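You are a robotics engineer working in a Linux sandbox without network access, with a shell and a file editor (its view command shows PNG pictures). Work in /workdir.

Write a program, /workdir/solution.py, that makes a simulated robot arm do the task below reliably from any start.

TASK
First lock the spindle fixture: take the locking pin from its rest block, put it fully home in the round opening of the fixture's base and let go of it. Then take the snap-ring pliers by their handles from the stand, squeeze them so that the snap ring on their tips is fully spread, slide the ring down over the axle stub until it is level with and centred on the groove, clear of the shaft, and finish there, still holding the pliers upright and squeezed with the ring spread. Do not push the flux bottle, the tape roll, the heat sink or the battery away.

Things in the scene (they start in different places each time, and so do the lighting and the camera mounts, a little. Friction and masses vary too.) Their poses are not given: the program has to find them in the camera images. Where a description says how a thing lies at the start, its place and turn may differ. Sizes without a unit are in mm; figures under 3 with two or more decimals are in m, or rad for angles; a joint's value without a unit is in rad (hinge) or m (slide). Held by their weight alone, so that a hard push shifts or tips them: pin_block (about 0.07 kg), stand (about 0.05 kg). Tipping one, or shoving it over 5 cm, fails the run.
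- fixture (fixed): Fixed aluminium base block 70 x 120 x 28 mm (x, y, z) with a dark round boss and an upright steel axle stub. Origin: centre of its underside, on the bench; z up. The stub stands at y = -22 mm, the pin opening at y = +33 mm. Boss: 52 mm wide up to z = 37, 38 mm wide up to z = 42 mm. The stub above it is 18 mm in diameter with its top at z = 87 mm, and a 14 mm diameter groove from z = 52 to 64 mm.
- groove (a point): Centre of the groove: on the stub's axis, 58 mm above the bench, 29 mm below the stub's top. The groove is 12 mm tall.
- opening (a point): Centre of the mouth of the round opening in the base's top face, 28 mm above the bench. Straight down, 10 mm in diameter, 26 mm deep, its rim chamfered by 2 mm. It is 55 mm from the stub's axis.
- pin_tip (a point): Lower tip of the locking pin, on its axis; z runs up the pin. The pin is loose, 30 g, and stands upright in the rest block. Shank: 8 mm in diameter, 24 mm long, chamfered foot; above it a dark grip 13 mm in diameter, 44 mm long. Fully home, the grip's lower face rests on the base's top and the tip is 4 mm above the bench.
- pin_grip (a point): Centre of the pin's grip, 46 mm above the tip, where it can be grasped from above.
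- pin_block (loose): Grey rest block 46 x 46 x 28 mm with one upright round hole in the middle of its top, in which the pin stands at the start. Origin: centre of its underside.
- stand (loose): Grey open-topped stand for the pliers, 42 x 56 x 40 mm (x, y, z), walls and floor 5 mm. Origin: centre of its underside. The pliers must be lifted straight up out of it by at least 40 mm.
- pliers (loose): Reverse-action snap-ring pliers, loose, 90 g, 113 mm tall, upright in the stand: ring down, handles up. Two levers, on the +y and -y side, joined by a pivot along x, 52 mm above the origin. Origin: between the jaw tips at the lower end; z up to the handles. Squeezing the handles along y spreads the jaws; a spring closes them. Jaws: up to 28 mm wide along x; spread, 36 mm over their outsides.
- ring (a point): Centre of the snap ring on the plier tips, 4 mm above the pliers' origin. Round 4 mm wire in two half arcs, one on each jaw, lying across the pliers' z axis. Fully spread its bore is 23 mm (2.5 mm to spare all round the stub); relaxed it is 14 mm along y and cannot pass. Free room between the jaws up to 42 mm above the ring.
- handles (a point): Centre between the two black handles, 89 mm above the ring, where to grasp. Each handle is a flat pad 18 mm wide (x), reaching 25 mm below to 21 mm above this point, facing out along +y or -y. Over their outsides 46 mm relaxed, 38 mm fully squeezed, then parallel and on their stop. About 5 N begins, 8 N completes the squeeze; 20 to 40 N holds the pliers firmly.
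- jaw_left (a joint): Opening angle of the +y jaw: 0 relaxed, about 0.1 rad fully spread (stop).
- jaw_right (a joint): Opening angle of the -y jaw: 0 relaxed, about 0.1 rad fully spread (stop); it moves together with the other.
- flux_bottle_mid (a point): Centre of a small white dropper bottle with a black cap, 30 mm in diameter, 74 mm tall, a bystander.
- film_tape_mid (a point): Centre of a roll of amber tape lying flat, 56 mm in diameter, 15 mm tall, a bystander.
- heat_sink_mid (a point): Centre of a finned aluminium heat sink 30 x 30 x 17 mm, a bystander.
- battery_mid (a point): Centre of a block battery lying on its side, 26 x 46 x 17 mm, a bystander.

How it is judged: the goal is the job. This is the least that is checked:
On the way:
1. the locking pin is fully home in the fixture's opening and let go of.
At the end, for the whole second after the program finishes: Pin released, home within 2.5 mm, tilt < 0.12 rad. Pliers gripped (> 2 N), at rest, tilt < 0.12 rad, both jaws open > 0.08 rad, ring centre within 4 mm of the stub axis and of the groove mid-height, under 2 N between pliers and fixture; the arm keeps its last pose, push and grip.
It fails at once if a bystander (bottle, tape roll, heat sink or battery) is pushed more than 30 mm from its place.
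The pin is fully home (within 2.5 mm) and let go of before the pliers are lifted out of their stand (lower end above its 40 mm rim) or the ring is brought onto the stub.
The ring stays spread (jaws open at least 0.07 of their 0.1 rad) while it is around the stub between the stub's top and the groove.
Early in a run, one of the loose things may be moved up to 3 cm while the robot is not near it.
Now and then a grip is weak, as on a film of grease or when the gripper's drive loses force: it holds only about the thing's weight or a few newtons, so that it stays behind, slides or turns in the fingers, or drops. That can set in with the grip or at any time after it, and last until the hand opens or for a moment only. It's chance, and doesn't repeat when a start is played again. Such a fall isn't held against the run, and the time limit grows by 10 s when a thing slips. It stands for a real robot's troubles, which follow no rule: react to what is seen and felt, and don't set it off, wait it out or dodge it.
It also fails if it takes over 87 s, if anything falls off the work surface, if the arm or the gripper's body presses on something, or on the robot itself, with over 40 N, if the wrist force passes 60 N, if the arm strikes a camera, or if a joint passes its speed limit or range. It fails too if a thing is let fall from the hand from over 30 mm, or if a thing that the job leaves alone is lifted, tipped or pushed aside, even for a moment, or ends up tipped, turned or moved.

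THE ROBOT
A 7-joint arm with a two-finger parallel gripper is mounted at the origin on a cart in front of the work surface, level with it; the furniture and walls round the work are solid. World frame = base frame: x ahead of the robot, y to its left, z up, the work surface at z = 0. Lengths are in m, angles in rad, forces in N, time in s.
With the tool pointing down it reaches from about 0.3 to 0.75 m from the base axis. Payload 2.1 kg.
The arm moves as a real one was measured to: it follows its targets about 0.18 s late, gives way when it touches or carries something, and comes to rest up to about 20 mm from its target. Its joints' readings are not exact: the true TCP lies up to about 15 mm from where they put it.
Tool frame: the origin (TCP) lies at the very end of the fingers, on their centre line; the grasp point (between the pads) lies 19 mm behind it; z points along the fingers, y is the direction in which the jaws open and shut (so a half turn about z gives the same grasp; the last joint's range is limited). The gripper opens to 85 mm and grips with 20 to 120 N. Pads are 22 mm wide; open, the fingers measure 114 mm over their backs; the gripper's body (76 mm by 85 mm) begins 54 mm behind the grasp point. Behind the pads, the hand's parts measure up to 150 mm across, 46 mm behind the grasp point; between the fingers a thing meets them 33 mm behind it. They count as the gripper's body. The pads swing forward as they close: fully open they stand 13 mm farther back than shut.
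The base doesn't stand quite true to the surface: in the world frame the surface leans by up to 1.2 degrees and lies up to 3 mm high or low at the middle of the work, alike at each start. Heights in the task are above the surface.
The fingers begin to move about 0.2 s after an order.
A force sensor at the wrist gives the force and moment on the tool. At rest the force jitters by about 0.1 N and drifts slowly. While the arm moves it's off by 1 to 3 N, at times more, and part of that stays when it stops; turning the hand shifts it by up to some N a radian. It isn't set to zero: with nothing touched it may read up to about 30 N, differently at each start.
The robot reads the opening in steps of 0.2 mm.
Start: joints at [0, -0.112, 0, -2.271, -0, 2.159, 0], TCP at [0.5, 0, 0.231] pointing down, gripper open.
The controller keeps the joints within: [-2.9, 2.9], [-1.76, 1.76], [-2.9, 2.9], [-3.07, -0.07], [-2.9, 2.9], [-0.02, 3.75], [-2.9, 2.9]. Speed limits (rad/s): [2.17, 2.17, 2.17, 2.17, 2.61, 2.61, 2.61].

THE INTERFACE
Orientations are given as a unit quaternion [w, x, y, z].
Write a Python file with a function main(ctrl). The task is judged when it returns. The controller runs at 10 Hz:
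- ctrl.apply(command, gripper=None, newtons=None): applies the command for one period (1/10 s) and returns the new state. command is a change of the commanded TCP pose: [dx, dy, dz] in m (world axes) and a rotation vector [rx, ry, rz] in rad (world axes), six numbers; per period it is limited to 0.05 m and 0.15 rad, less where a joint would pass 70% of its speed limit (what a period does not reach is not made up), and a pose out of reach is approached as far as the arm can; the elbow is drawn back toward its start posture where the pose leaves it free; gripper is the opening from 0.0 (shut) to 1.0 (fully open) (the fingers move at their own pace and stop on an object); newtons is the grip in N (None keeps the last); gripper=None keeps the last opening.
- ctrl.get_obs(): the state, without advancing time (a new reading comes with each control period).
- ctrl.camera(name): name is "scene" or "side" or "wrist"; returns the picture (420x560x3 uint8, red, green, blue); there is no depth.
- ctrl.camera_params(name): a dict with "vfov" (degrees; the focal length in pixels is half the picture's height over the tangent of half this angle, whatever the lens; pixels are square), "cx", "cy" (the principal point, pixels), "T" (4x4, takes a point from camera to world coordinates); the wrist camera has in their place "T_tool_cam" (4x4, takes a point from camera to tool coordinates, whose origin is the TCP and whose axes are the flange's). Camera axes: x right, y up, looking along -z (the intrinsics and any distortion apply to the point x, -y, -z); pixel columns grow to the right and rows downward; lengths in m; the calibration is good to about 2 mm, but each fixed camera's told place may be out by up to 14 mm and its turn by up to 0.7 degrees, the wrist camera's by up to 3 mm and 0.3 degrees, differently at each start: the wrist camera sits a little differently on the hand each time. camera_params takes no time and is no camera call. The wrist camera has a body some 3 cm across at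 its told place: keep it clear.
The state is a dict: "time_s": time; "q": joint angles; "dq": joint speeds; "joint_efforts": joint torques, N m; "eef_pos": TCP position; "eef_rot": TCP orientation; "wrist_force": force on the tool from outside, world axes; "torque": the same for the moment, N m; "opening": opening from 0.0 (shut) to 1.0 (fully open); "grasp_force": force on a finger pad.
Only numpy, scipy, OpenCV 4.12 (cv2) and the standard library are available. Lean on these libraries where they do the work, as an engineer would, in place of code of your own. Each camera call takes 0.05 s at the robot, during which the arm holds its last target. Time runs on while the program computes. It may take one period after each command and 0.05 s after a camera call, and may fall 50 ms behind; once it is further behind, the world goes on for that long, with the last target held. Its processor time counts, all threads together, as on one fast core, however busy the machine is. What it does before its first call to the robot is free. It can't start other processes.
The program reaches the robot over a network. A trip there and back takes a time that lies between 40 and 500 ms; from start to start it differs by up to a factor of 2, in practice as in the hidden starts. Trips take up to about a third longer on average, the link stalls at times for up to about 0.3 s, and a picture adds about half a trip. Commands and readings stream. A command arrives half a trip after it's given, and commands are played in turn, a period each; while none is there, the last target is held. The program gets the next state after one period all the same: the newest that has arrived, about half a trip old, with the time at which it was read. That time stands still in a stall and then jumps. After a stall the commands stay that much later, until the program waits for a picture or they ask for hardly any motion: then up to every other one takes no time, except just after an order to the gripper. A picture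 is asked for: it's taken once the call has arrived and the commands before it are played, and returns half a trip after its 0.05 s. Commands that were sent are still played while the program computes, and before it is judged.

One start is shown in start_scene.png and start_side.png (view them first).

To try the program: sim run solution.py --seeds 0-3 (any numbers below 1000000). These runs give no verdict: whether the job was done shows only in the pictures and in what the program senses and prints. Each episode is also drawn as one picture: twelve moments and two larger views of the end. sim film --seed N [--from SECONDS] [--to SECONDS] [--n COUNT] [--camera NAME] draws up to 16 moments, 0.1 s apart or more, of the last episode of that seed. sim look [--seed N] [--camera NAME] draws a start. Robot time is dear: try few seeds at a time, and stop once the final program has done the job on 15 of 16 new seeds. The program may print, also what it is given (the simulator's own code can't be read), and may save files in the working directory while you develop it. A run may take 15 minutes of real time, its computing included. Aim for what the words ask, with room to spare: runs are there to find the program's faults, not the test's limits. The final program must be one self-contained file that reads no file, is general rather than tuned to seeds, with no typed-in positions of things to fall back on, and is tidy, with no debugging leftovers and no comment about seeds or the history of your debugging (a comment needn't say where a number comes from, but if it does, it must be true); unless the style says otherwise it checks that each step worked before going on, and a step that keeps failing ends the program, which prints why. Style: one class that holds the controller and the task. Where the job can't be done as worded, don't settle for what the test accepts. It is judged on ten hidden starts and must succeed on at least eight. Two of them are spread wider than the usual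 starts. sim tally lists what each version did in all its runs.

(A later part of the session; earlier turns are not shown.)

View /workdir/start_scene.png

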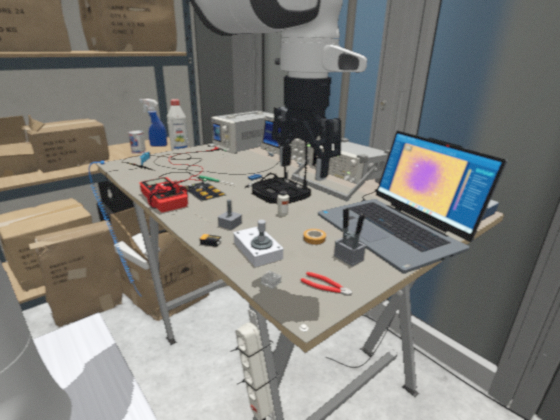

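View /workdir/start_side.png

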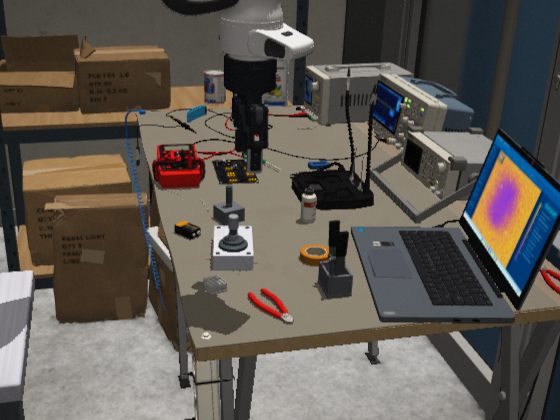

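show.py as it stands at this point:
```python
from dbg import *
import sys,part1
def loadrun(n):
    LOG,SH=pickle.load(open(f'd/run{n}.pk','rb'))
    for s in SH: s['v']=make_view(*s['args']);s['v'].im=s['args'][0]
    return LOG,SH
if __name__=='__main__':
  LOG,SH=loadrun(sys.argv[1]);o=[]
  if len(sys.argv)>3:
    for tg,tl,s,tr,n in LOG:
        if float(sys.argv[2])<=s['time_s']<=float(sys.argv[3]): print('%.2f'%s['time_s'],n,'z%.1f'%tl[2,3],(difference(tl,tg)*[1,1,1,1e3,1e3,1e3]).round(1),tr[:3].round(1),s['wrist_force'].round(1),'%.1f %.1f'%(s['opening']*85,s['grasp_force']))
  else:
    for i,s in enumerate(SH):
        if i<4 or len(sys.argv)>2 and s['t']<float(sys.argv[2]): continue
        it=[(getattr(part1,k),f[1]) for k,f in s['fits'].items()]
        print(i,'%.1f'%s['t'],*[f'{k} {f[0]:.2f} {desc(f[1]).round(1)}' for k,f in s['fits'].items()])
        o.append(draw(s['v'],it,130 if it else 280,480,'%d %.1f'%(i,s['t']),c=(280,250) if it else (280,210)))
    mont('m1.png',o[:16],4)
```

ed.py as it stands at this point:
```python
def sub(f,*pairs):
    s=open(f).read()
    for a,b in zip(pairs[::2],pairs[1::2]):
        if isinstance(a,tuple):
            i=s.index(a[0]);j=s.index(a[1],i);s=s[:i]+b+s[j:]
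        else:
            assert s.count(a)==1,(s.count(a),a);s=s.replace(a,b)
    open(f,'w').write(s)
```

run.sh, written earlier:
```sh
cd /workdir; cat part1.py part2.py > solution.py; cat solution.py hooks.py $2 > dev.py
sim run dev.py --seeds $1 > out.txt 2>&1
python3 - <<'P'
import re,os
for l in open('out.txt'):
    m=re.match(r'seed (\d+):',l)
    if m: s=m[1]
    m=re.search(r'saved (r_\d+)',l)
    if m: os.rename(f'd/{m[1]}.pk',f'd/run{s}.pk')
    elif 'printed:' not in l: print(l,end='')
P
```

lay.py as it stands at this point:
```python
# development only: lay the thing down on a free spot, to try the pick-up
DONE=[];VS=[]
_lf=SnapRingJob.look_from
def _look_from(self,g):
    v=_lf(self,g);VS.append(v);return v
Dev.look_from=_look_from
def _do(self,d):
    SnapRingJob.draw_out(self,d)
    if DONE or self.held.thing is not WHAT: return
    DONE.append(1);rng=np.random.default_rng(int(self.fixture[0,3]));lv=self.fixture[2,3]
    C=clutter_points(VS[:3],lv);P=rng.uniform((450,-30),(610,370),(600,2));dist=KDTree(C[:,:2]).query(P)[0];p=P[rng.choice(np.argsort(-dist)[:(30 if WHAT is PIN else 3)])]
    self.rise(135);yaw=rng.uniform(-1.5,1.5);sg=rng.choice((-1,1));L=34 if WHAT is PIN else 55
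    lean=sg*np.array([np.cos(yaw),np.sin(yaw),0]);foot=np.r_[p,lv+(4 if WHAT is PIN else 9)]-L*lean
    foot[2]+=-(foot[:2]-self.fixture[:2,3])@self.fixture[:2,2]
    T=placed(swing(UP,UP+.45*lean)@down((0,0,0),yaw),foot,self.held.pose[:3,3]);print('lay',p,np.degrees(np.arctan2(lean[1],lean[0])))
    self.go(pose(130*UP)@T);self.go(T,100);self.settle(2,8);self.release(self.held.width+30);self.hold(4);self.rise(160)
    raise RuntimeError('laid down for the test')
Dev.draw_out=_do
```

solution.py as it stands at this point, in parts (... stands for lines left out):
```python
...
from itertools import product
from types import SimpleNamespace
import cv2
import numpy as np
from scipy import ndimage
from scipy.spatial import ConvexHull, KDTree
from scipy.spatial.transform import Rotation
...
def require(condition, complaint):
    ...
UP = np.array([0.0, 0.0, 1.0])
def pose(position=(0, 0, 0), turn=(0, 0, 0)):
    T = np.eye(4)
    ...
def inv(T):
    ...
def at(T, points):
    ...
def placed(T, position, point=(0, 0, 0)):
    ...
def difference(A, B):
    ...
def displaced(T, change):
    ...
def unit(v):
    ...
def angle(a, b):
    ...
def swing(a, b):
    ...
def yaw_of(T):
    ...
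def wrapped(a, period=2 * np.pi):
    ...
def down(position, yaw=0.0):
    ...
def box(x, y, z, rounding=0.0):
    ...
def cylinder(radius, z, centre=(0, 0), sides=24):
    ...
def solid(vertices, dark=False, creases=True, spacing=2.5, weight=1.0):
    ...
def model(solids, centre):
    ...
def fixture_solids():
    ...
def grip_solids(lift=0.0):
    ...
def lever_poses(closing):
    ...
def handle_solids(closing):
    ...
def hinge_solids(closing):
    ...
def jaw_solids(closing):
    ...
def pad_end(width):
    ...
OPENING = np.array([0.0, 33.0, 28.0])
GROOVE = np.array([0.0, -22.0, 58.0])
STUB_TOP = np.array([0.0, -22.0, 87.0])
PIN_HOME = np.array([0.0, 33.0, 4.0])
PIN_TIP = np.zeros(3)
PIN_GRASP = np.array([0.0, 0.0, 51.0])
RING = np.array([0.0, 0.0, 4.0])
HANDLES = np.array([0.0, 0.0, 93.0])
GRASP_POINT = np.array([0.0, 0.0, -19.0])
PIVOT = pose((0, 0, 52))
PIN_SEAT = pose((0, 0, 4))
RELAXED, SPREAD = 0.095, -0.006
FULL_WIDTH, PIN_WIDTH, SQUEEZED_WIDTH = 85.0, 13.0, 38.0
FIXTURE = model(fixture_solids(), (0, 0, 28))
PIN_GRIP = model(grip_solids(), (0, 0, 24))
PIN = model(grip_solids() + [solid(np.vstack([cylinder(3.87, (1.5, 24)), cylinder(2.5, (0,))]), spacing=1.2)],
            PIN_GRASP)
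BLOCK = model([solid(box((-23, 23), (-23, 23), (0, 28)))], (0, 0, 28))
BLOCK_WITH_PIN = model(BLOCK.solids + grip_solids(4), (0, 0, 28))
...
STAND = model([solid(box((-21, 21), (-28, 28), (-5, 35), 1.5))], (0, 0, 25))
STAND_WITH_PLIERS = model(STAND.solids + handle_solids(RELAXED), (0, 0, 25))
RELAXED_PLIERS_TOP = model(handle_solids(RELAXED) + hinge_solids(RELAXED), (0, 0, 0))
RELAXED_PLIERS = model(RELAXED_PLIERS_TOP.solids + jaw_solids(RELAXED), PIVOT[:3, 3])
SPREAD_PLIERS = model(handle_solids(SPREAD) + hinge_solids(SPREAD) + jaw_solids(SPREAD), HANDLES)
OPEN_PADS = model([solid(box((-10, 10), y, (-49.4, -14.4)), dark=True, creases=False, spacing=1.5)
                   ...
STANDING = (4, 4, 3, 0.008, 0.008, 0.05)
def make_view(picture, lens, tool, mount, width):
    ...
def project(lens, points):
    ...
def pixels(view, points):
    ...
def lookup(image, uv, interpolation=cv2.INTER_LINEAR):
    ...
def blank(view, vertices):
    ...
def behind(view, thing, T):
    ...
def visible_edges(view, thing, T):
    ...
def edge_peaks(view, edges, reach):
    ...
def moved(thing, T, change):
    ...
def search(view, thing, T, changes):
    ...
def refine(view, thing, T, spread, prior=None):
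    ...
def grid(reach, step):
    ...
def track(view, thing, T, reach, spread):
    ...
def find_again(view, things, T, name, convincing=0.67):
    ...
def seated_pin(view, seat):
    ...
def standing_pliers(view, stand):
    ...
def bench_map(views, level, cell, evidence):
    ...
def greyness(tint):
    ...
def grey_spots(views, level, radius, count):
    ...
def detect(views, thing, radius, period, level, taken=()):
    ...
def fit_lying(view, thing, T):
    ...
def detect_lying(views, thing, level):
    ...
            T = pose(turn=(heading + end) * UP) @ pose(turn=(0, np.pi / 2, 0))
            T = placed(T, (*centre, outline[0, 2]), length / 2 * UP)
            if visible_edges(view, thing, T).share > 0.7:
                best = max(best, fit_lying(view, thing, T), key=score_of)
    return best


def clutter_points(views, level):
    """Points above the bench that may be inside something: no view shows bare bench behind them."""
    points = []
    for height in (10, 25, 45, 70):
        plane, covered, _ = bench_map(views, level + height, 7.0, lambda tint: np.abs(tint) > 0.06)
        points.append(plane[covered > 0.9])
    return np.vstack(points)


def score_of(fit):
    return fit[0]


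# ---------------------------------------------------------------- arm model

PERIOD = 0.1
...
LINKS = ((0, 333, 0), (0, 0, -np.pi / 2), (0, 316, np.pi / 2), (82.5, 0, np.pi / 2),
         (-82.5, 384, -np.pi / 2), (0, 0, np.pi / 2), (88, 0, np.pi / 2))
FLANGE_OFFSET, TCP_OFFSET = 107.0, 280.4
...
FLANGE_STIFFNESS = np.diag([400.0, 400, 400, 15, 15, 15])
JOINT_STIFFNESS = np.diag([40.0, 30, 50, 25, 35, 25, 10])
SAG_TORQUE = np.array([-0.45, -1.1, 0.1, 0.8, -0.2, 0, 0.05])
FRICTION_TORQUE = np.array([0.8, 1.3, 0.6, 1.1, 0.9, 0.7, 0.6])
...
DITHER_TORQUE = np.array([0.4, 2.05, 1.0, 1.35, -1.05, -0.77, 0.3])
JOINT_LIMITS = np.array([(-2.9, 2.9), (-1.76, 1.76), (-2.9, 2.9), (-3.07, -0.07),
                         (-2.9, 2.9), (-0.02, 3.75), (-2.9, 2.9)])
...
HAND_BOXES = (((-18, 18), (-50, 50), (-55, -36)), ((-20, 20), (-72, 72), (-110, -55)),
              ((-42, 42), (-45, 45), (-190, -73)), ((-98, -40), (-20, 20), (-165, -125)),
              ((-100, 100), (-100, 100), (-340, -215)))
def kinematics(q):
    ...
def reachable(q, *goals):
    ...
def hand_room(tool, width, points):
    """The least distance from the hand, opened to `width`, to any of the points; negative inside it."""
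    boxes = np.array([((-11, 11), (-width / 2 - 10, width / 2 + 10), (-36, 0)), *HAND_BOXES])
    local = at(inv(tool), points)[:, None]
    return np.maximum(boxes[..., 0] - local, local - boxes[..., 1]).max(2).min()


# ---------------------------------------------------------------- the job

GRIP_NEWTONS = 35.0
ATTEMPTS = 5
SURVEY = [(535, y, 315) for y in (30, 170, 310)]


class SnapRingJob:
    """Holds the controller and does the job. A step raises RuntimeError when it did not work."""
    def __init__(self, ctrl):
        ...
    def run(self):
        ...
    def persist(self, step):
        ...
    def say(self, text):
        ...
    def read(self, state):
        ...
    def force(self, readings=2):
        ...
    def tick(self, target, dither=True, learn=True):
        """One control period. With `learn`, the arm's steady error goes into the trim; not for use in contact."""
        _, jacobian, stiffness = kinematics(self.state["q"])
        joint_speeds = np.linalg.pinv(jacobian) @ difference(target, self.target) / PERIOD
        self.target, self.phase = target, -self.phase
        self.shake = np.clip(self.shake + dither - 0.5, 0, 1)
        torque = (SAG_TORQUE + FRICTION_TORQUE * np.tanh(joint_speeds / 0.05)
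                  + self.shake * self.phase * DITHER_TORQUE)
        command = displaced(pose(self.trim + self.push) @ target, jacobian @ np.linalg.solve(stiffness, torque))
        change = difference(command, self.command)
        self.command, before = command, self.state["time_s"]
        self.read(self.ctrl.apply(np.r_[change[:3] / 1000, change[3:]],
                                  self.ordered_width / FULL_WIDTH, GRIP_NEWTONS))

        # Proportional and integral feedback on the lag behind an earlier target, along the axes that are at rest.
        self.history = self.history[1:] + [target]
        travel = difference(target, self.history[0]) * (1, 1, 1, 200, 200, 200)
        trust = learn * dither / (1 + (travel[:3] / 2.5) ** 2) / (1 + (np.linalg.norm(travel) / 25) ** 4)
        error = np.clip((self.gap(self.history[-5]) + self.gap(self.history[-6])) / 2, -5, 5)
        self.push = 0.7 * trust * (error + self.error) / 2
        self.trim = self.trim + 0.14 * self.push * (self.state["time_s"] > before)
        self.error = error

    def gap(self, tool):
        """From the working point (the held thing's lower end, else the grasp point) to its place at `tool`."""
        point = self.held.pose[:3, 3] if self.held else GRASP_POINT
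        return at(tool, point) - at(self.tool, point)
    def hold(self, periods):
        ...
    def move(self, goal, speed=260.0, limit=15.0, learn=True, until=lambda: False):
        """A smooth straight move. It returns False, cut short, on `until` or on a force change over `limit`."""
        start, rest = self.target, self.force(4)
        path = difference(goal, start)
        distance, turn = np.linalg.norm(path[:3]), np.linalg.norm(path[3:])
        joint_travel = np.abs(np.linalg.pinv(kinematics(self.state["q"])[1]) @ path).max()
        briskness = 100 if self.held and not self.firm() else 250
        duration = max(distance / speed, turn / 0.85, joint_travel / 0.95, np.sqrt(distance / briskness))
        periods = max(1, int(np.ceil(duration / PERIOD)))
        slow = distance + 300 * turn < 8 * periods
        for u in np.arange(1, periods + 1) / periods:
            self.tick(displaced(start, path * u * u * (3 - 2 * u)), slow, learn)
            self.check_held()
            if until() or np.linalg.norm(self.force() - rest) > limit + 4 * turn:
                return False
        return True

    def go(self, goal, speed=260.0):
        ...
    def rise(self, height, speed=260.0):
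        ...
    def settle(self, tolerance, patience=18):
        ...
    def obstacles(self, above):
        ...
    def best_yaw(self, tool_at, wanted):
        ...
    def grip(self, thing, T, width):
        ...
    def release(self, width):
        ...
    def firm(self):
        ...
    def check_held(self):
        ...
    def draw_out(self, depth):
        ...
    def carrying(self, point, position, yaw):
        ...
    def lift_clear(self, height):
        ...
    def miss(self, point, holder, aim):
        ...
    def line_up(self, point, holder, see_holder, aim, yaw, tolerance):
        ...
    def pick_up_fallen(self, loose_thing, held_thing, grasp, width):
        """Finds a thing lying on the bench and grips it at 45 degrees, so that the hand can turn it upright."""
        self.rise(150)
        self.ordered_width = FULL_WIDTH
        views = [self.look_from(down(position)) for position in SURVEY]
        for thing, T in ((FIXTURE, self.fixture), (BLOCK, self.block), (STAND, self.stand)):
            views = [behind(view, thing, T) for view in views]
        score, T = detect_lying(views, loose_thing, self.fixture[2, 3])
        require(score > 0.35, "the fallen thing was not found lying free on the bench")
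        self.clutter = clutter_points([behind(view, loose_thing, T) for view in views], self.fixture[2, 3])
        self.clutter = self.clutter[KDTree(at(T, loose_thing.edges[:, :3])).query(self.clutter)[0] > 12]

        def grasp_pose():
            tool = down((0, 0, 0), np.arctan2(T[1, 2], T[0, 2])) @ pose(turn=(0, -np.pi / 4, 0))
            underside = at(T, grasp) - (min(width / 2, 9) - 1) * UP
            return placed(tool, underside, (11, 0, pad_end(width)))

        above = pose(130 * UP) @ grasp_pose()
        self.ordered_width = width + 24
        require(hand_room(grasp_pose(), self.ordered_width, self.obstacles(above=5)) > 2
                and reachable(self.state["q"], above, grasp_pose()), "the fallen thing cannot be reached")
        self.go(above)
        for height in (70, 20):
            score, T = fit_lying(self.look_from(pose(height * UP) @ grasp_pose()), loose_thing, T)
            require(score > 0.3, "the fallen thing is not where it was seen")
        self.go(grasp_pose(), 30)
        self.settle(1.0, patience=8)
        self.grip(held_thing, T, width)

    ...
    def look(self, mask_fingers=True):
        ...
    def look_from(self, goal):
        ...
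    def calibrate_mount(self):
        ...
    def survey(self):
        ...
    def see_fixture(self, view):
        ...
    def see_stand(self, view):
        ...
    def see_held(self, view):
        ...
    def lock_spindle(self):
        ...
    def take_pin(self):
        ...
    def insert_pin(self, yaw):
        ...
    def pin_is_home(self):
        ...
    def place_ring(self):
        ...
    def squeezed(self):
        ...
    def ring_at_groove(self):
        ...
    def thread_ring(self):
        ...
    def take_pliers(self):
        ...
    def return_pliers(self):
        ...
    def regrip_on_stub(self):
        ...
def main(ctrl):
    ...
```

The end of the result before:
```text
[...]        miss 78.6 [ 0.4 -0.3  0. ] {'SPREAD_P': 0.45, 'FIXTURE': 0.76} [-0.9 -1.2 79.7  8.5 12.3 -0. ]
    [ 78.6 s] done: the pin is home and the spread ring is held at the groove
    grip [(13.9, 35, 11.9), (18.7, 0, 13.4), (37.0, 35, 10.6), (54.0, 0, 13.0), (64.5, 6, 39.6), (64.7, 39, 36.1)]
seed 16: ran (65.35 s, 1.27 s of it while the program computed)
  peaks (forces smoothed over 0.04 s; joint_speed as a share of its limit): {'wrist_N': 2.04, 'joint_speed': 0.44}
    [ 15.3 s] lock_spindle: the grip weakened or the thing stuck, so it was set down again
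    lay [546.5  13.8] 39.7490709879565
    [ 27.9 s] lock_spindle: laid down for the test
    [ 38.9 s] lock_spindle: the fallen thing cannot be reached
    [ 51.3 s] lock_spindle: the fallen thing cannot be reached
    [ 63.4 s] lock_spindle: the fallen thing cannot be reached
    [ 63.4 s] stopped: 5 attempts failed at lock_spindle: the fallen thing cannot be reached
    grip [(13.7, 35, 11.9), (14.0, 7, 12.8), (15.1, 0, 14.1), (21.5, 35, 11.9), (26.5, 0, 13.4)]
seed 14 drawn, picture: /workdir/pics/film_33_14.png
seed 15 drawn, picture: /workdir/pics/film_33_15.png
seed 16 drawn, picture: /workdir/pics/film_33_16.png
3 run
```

```bash
cd /workdir; cat > t7.py <<'E'
from show import *
import solution as S
o=[]
for n in map(int,sys.argv[1:]):
    LOG,SH=loadrun(n);last=lambda k:[s['fits'][k] for s in SH[:i] if k in s['fits'] and s['fits'][k][0]>.6][-1][1]
    i=[j for j,s in enumerate(SH) if j>4 and s['v'].tool[2,3]>300][0];V0=V=[s['v'] for s in SH[i:i+3]]
    J=S.SnapRingJob.__new__(S.SnapRingJob);J.fixture=last('FIXTURE');J.block=last('BLOCK');J.stand=last('STAND_WITH_PLIERS')
    th,g,w=(PIN,PIN_GRASP,13) if i<13 else (RELAXED_PLIERS,HANDLES,38)
    for t,T in((FIXTURE,J.fixture),(BLOCK,J.block),(STAND,J.stand)):V=[behind(v,t,T) for v in V]
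    s,T=detect_lying(V,th,J.fixture[2,3])
    if T is None: o+=[draw(v,[],280,600,c=(280,210)) for v in V0];continue
    C=clutter_points([behind(v,th,T) for v in V],J.fixture[2,3]);J.clutter=C[KDTree(at(T,th.edges[:,:3])).query(C)[0]>12]
    yaw=np.arctan2(T[1,2],T[0,2]);print(n,s,T[:3,3],np.degrees(yaw));P=J.obstacles(5)
    for flip in(0,1):
      for a in(45,35,25):
        G=placed(down((0,0,0),yaw+flip*np.pi)@pose(turn=(0,np.radians(a)*(2*flip-1),0)),at(T,g)-5.5*UP,(11-22*flip,0,0))
        r=[S.hand_room(G,w+24,p[None]) for p in P[np.linalg.norm(P-G[:3,3],axis=1)<120]];print(flip,a,'%.0f'%S.hand_room(G,w+24,P),S.reachable(LOG[0][2]['q'],pose(130*UP)@G,G))
    for v in V0:
        v.im=v.im.copy()
        for p in pixels(v,P[(P[:,2]>J.fixture[2,3]+20)&(P[:,2]<J.fixture[2,3]+30)]):cv2.circle(v.im,tuple(p.astype(int)),0,(0,0,255))
        o.append(draw(v,[(th,T)],280,600,c=(280,210)))
mont('m1.png',[x[75:525] for x in o],3)
E
python3 t7.py 14 16; python3 - <<'E'
from solution import *
q=np.array([0.3,-.1,0.1,-2,0,1.95,.4])
for p in((460,0,10),(540,170,10),(620,50,10),(480,360,10),(600,330,10)):
  for flip in (0,1):
   for a in (45,30):
    print(p,flip,a,''.join('.#'[reachable(q,pose(130*UP)@G,G)] for y in range(-180,180,10) for G in[down(p,np.radians(y)+flip*np.pi)@pose(turn=(0,np.radians(a)*(2*flip-1),0))]))
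E
```

View /workdir/m1.png

```text
14 0.6762307253128316 [497.42 346.87  11.89] -106.55240504008266
0 45 -6 True
0 35 -1 True
0 25 3 True
1 45 -6 True
1 35 -1 True
1 25 3 True
16 0.6495417598324059 [522.8  -12.05  16.92] 36.17297967614592
0 45 -3 True
0 35 -6 True
0 25 -6 True
1 45 -5 False
1 35 -6 False
1 25 -6 False
(460, 0, 10) 0 45 ..#################################.
(460, 0, 10) 0 30 .###################################
(460, 0, 10) 1 45 .....###.................#########..
(460, 0, 10) 1 30 ...#########...........############.
(540, 170, 10) 0 45 ...#################################
(540, 170, 10) 0 30 ...#################################
(540, 170, 10) 1 45 #...############........############
(540, 170, 10) 1 30 #################.......############
(620, 50, 10) 0 45 ..#############........#############
(620, 50, 10) 0 30 .###################################
(620, 50, 10) 1 45 ...############........#############
(620, 50, 10) 1 30 ###############.......##############
(480, 360, 10) 0 45 .....##############......###########
(480, 360, 10) 0 30 .....###############################
(480, 360, 10) 1 45 ###...#############.......##########
(480, 360, 10) 1 30 ###################.......##########
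(600, 330, 10) 0 45 #.#.###########.............########
(600, 330, 10) 0 30 ....#############.........##########
(600, 330, 10) 1 45 ##...##########.............########
(600, 330, 10) 1 30 #################.........##########
```

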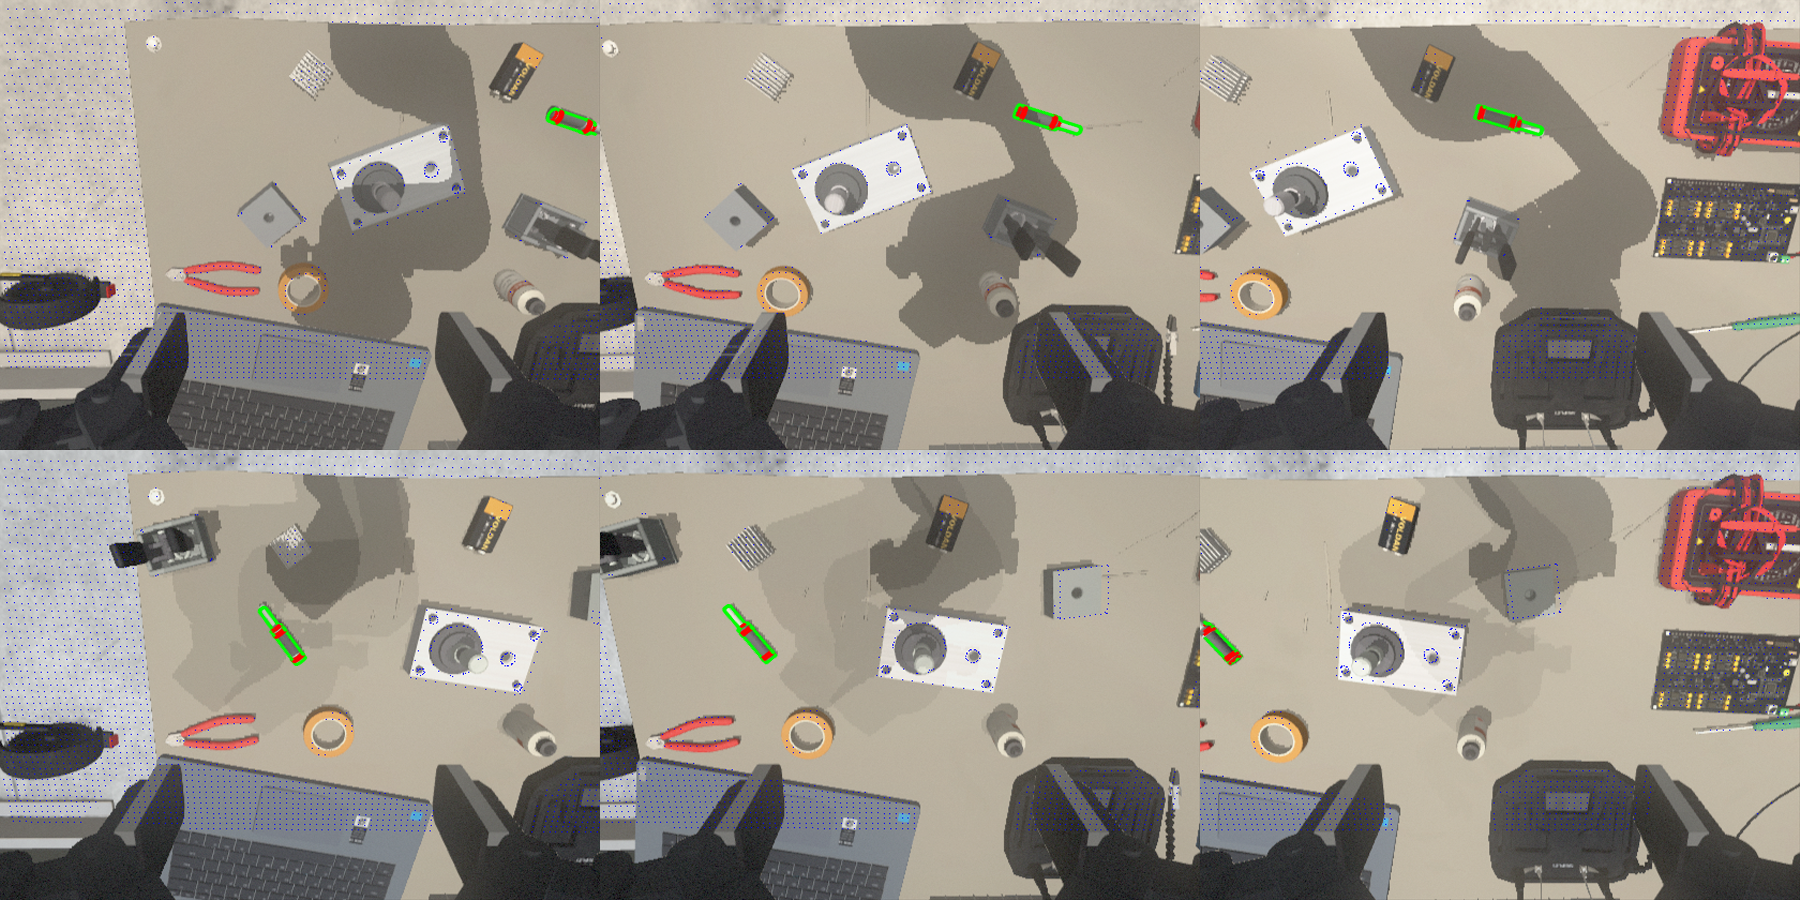

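```bash
cd /workdir; python3 - <<'E'
from ed import sub
sub('part1.py',('def clutter_points','def score_of'),'''def clutter_points(views, level, known):
    """Points that may be inside something that stands on the bench and is not among the `known` (thing, pose)."""
    points, filled = [], True
    for height in (5, 15, 27, 40, 55, 72):
        plane, covered, _ = bench_map(views, level + height, 6.0, lambda tint: np.abs(tint) > 0.06)
        filled = filled & (covered > 0.9)
        for thing, T in known:
            local, corners = at(inv(T), plane), thing.edges[:, :3]
            filled &= np.any((local < corners.min(0) - 10) | (local > corners.max(0) + 10), -1)
        points.append(plane[filled])
    return np.vstack(points)


''')
sub('part2.py',('        for thing, T in ((FIXTURE','        self.go(above)'),'''        known = [(FIXTURE, self.fixture), (BLOCK, self.block), (STAND, self.stand)]
        rest = views
        for thing, T in known:
            rest = [behind(view, thing, T) for view in rest]
        score, T = detect_lying(rest, loose_thing, self.fixture[2, 3])
        require(score > 0.35, "the fallen thing was not found lying free on the bench")
        self.clutter = clutter_points(views, self.fixture[2, 3], [*known, (loose_thing, T)])

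        self.ordered_width = width + 24
        for lean in np.radians([45, 35]):
            tool = lying_grasp(T, grasp, width, lean)
            above = pose(130 * UP) @ tool
            if hand_room(tool, self.ordered_width, self.obstacles(0)) > 2 and reachable(self.state["q"], above, tool):
                break
        else:
            raise RuntimeError("the fallen thing cannot be reached")
''',('        for height in (70, 20)','        self.settle(1.0, patience=8)'),'''        for height in (70, 20):
            view = self.look_from(pose(height * UP) @ lying_grasp(T, grasp, width, lean))
            score, T = fit_lying(view, loose_thing, T)
            require(score > 0.3, "the fallen thing is not where it was seen")
        self.go(lying_grasp(T, grasp, width, lean), 30)
''','grips it at 45 degrees,','grips it at a slant,',
'''

# ---------------------------------------------------------------- the job''','''

def lying_grasp(T, point, width, lean):
    """The tool pose, leaning along a lying thing, that puts the pads' lowest corners by the bench beside `point`."""
    tool = down((0, 0, 0), np.arctan2(T[1, 2], T[0, 2])) @ pose(turn=(0, -lean, 0))
    return placed(tool, at(T, point) - min(width / 2 - 1, 8) * UP, (11, 0, pad_end(width)))


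# ---------------------------------------------------------------- the job''',
'''        duration = max(distance / speed, turn / 0.85, joint_travel / 0.95, np.sqrt(distance / briskness))''',
'''        duration = max(distance / speed, np.sqrt(distance / briskness), joint_travel / 0.95,
                       (turn + 0.5 * np.linalg.norm(path[3:5])) / 0.85)''',
'''        self.error = error
''','''        self.error = error
        # A turn that the controller cut short is not made up by it, so it is ordered again.
        twist = difference(self.tool, self.history[-5])[3:]
        lost = 0.12 * trust.min() * (twist - np.clip(twist, -0.025, 0.025))
        self.command = displaced(self.command, np.r_[0, 0, 0, lost])
''')
sub('t7.py',('    C=clutter','    yaw='),"    J.clutter=clutter_points(V0,J.fixture[2,3],[(FIXTURE,J.fixture),(BLOCK,J.block),(STAND,J.stand),(th,T)])\n")
sub('lay.py','VS[:3],lv)','VS[:3],lv,[])')
E
(echo WHAT=PIN; cat lay.py)>l0.py; (echo WHAT=SPREAD_PLIERS; cat lay.py)>l1.py; cat part1.py part2.py > solution.py; python3 t7.py 14 16; bash run.sh 14 l0.py; bash run.sh 16 l0.py; bash run.sh 17-18 l1.py
```

```text
14 0.6762307253128316 [497.42 346.87  11.89] -106.55240504008266
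0 45 -7 True
0 35 2 True
0 25 12 True
1 45 -7 True
1 35 2 True
1 25 12 True
16 0.6495417598324059 [522.8  -12.05  16.92] 36.17297967614592
0 45 11 True
0 35 19 True
0 25 24 True
1 45 11 False
1 35 19 False
1 25 24 False
seed 14: ran (82.68 s, 1.69 s of it while the program computed)
  peaks (forces smoothed over 0.04 s; joint_speed as a share of its limit): {'wrist_N': 6.66, 'joint_speed': 0.71}
    lay [488.8 356.8] -108.42653235007782
    [ 21.5 s] lock_spindle: laid down for the test
       miss 51.5 [-0.4 -1.2 -0. ] {'PIN': 0.59, 'FIXTURE': 0.68} [-29.2   0.9  33.7 716.6 -12.2  -0.6]
       miss 52.8 [ 0.2  1.6 -0.2] {'PIN': 0.58, 'FIXTURE': 0.68} [-29.3   0.9  33.6 717.9 -14.1  -1.1]
       miss 53.9 [ 0.6  0.4 -0.2] {'PIN': 0.59, 'FIXTURE': 0.68} [-29.4   0.9  33.5 720.4 -13.8  -1.5]
       miss 57.7 [ 1.8 -0.2  0.2] {'PIN': 0.39, 'FIXTURE': 0.68} [-28.8   0.7  33.8 703.   -4.7  -1.6]
    [ 61.6 s] the pin is home and let go of
       miss 76.6 [-0.1 -0.4 -0.3] {'SPREAD_P': 0.49, 'FIXTURE': 0.78} [-5.4 -2.4 79.6 47.3 24.5 -0.6]
       miss 80.4 [-0.  -0.6 -0.2] {'SPREAD_P': 0.45, 'FIXTURE': 0.77} [-5.5 -2.4 79.4 47.9 24.5 -0.7]
       miss 81.2 [ 0.  -0.8 -0.3] {'SPREAD_P': 0.44, 'FIXTURE': 0.76} [-5.5 -2.5 79.4 47.6 25.4 -0.8]
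    [ 81.2 s] done: the pin is home and the spread ring is held at the groove
    grip [(14.5, 35, 11.9), (20.1, 0, 22.7), (41.6, 37, 10.6), (58.2, 0, 24.0), (69.4, 6, 44.7), (69.5, 39, 36.3)]
seed 14 drawn, picture: /workdir/pics/film_34_14.png
1 run
seed 16: ran (82.48 s, 1.23 s of it while the program computed)
  peaks (forces smoothed over 0.04 s; joint_speed as a share of its limit): {'wrist_N': 6.82, 'joint_speed': 0.58}
    lay [546.2 -26.9] 39.7490709879565
    [ 20.4 s] lock_spindle: laid down for the test
       miss 48.0 [ 2.7 -1.1 -1. ] {'PIN': 0.64, 'FIXTURE': 0.69} [-28.7  -0.4  32.8 718.5   8.3  -0.5]
       miss 50.4 [0.6 0.2 0.4] {'PIN': 0.64, 'FIXTURE': 0.7} [-28.8  -0.5  32.8 718.    8.6  -0.8]
       miss 54.3 [-1.1 -2.6  0.1] {'PIN': 0.37, 'FIXTURE': 0.7} [-27.9   1.4  33.7 711.  -24.1  -0.7]
    [ 57.6 s] the pin is home and let go of
       miss 73.6 [ 0.3 -0.9 -0.6] {'SPREAD_P': 0.46, 'FIXTURE': 0.77} [-0.3 -3.3 80.4 14.8 32.8 -0.4]
       miss 75.5 [ 0.4 -0.9 -0.1] {'SPREAD_P': 0.47, 'FIXTURE': 0.77} [-0.3 -3.2 80.4 15.  32.4 -0.3]
       miss 76.6 [-0.3  0.2  0.2] {'SPREAD_P': 0.47, 'FIXTURE': 0.77} [-0.4 -3.3 80.3 15.1 33.1 -0.4]
       miss 80.2 [-0.8  0.5 -0.1] {'SPREAD_P': 0.44, 'FIXTURE': 0.76} [-0.6 -3.2 80.1 17.8 32.7 -0.4]
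       miss 81.0 [-0.4 -0.2 -0.1] {'SPREAD_P': 0.44, 'FIXTURE': 0.76} [-0.6 -3.3 80.2 17.6 33.4 -0.6]
    [ 81.0 s] done: the pin is home and the spread ring is held at the groove
    grip [(13.5, 35, 11.9), (19.0, 14, 12.5), (19.1, 0, 27.7), (38.0, 34, 10.6), (54.7, 10, 11.9), (54.8, 0, 27.5), (66.0, 9, 39.6), (66.1, 39, 36.5)]
seed 16 drawn, picture: /workdir/pics/film_35_16.png
1 run
seed 17: ran (97.8 s, 3.93 s of it while the program computed)
  peaks (forces smoothed over 0.04 s; joint_speed as a share of its limit): {'wrist_N': 6.92, 'joint_speed': 0.55}
    [ 16.0 s] lock_spindle: the grip weakened or the thing stuck, so it was set down again
       miss 29.1 [ 1.9 -2.8  0. ] {'PIN': 0.71, 'FIXTURE': 0.72} [ 0.2 -0.2 33.9 29.8  1.6 -0.9]
       miss 30.3 [ 0.6 -1.4 -0.1] {'PIN': 0.69, 'FIXTURE': 0.72} [ 0.3 -0.2 34.  30.4  1.8 -1.2]
       miss 31.5 [-0.3  0.2  0.2] {'PIN': 0.72, 'FIXTURE': 0.72} [ 0.2 -0.2 33.8 29.7  1.9 -1.5]
       miss 35.5 [ 0.1  0.7 -2.5] {'PIN': 0.63, 'FIXTURE': 0.68} [ 0.3 -0.4 34.2 31.7  4.7 -1.8]
    [ 37.8 s] the pin is home and let go of
    lay [599.8 188.1] 43.66247005509759
    [ 52.5 s] place_ring: laid down for the test
    [ 63.6 s] place_ring: the fallen thing cannot be reached
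    [ 74.2 s] place_ring: the fallen thing cannot be reached
    [ 84.7 s] place_ring: the fallen thing cannot be reached
    [ 95.5 s] place_ring: the fallen thing cannot be reached
    [ 95.5 s] stopped: 5 attempts failed at place_ring: the fallen thing cannot be reached
    grip [(14.4, 35, 11.9), (14.7, 4, 12.8), (15.0, 37, 11.9), (15.9, 0, 25.1), (21.8, 35, 11.9), (36.0, 0, 16.7), (45.4, 5, 39.6), (45.5, 40, 36.1), (51.3, 29, 36.7), (51.4, 3, 48.2)]
seed 18: stopped at 87.00 s: out of time (87.0 s, 2.35 s of it while the program computed)
  peaks (forces smoothed over 0.04 s; joint_speed as a share of its limit): {'wrist_N': 9.89, 'joint_speed': 0.54}
    [ 14.2 s] lock_spindle: the grip weakened or the thing stuck, so it was set down again
       miss 27.2 [ 2.9 -2.6  0.1] {'PIN': 0.68, 'FIXTURE': 0.73} [ 0.7 -0.2 33.6 23.   0.9 -1.7]
       miss 28.5 [ 0.3 -0.4  0. ] {'PIN': 0.69, 'FIXTURE': 0.73} [ 0.7 -0.2 33.5 22.2  1.1 -2.3]
       miss 32.4 [-0.3  0.9 -2.5] {'PIN': 0.64, 'FIXTURE': 0.7} [ 0.9 -0.5 34.  25.5  5.  -2.6]
    [ 34.6 s] the pin is home and let go of
    lay [609.7 278.6] -148.0423182475282
    [ 47.3 s] place_ring: laid down for the test
    [ 57.3 s] place_ring: the fallen thing cannot be reached
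    [ 67.6 s] place_ring: the fallen thing cannot be reached
    [ 77.6 s] place_ring: the fallen thing cannot be reached
    grip [(12.6, 35, 11.9), (12.9, 25, 12.1), (14.0, 0, 20.5), (19.9, 35, 11.9), (32.8, 0, 21.6), (40.9, 6, 48.4), (41.0, 38, 36.3), (46.0, 24, 37.0), (46.2, 0, 59.4)]
seed 17 drawn, picture: /workdir/pics/film_37_17.png
seed 18 drawn, picture: /workdir/pics/film_37_18.png
2 run
```

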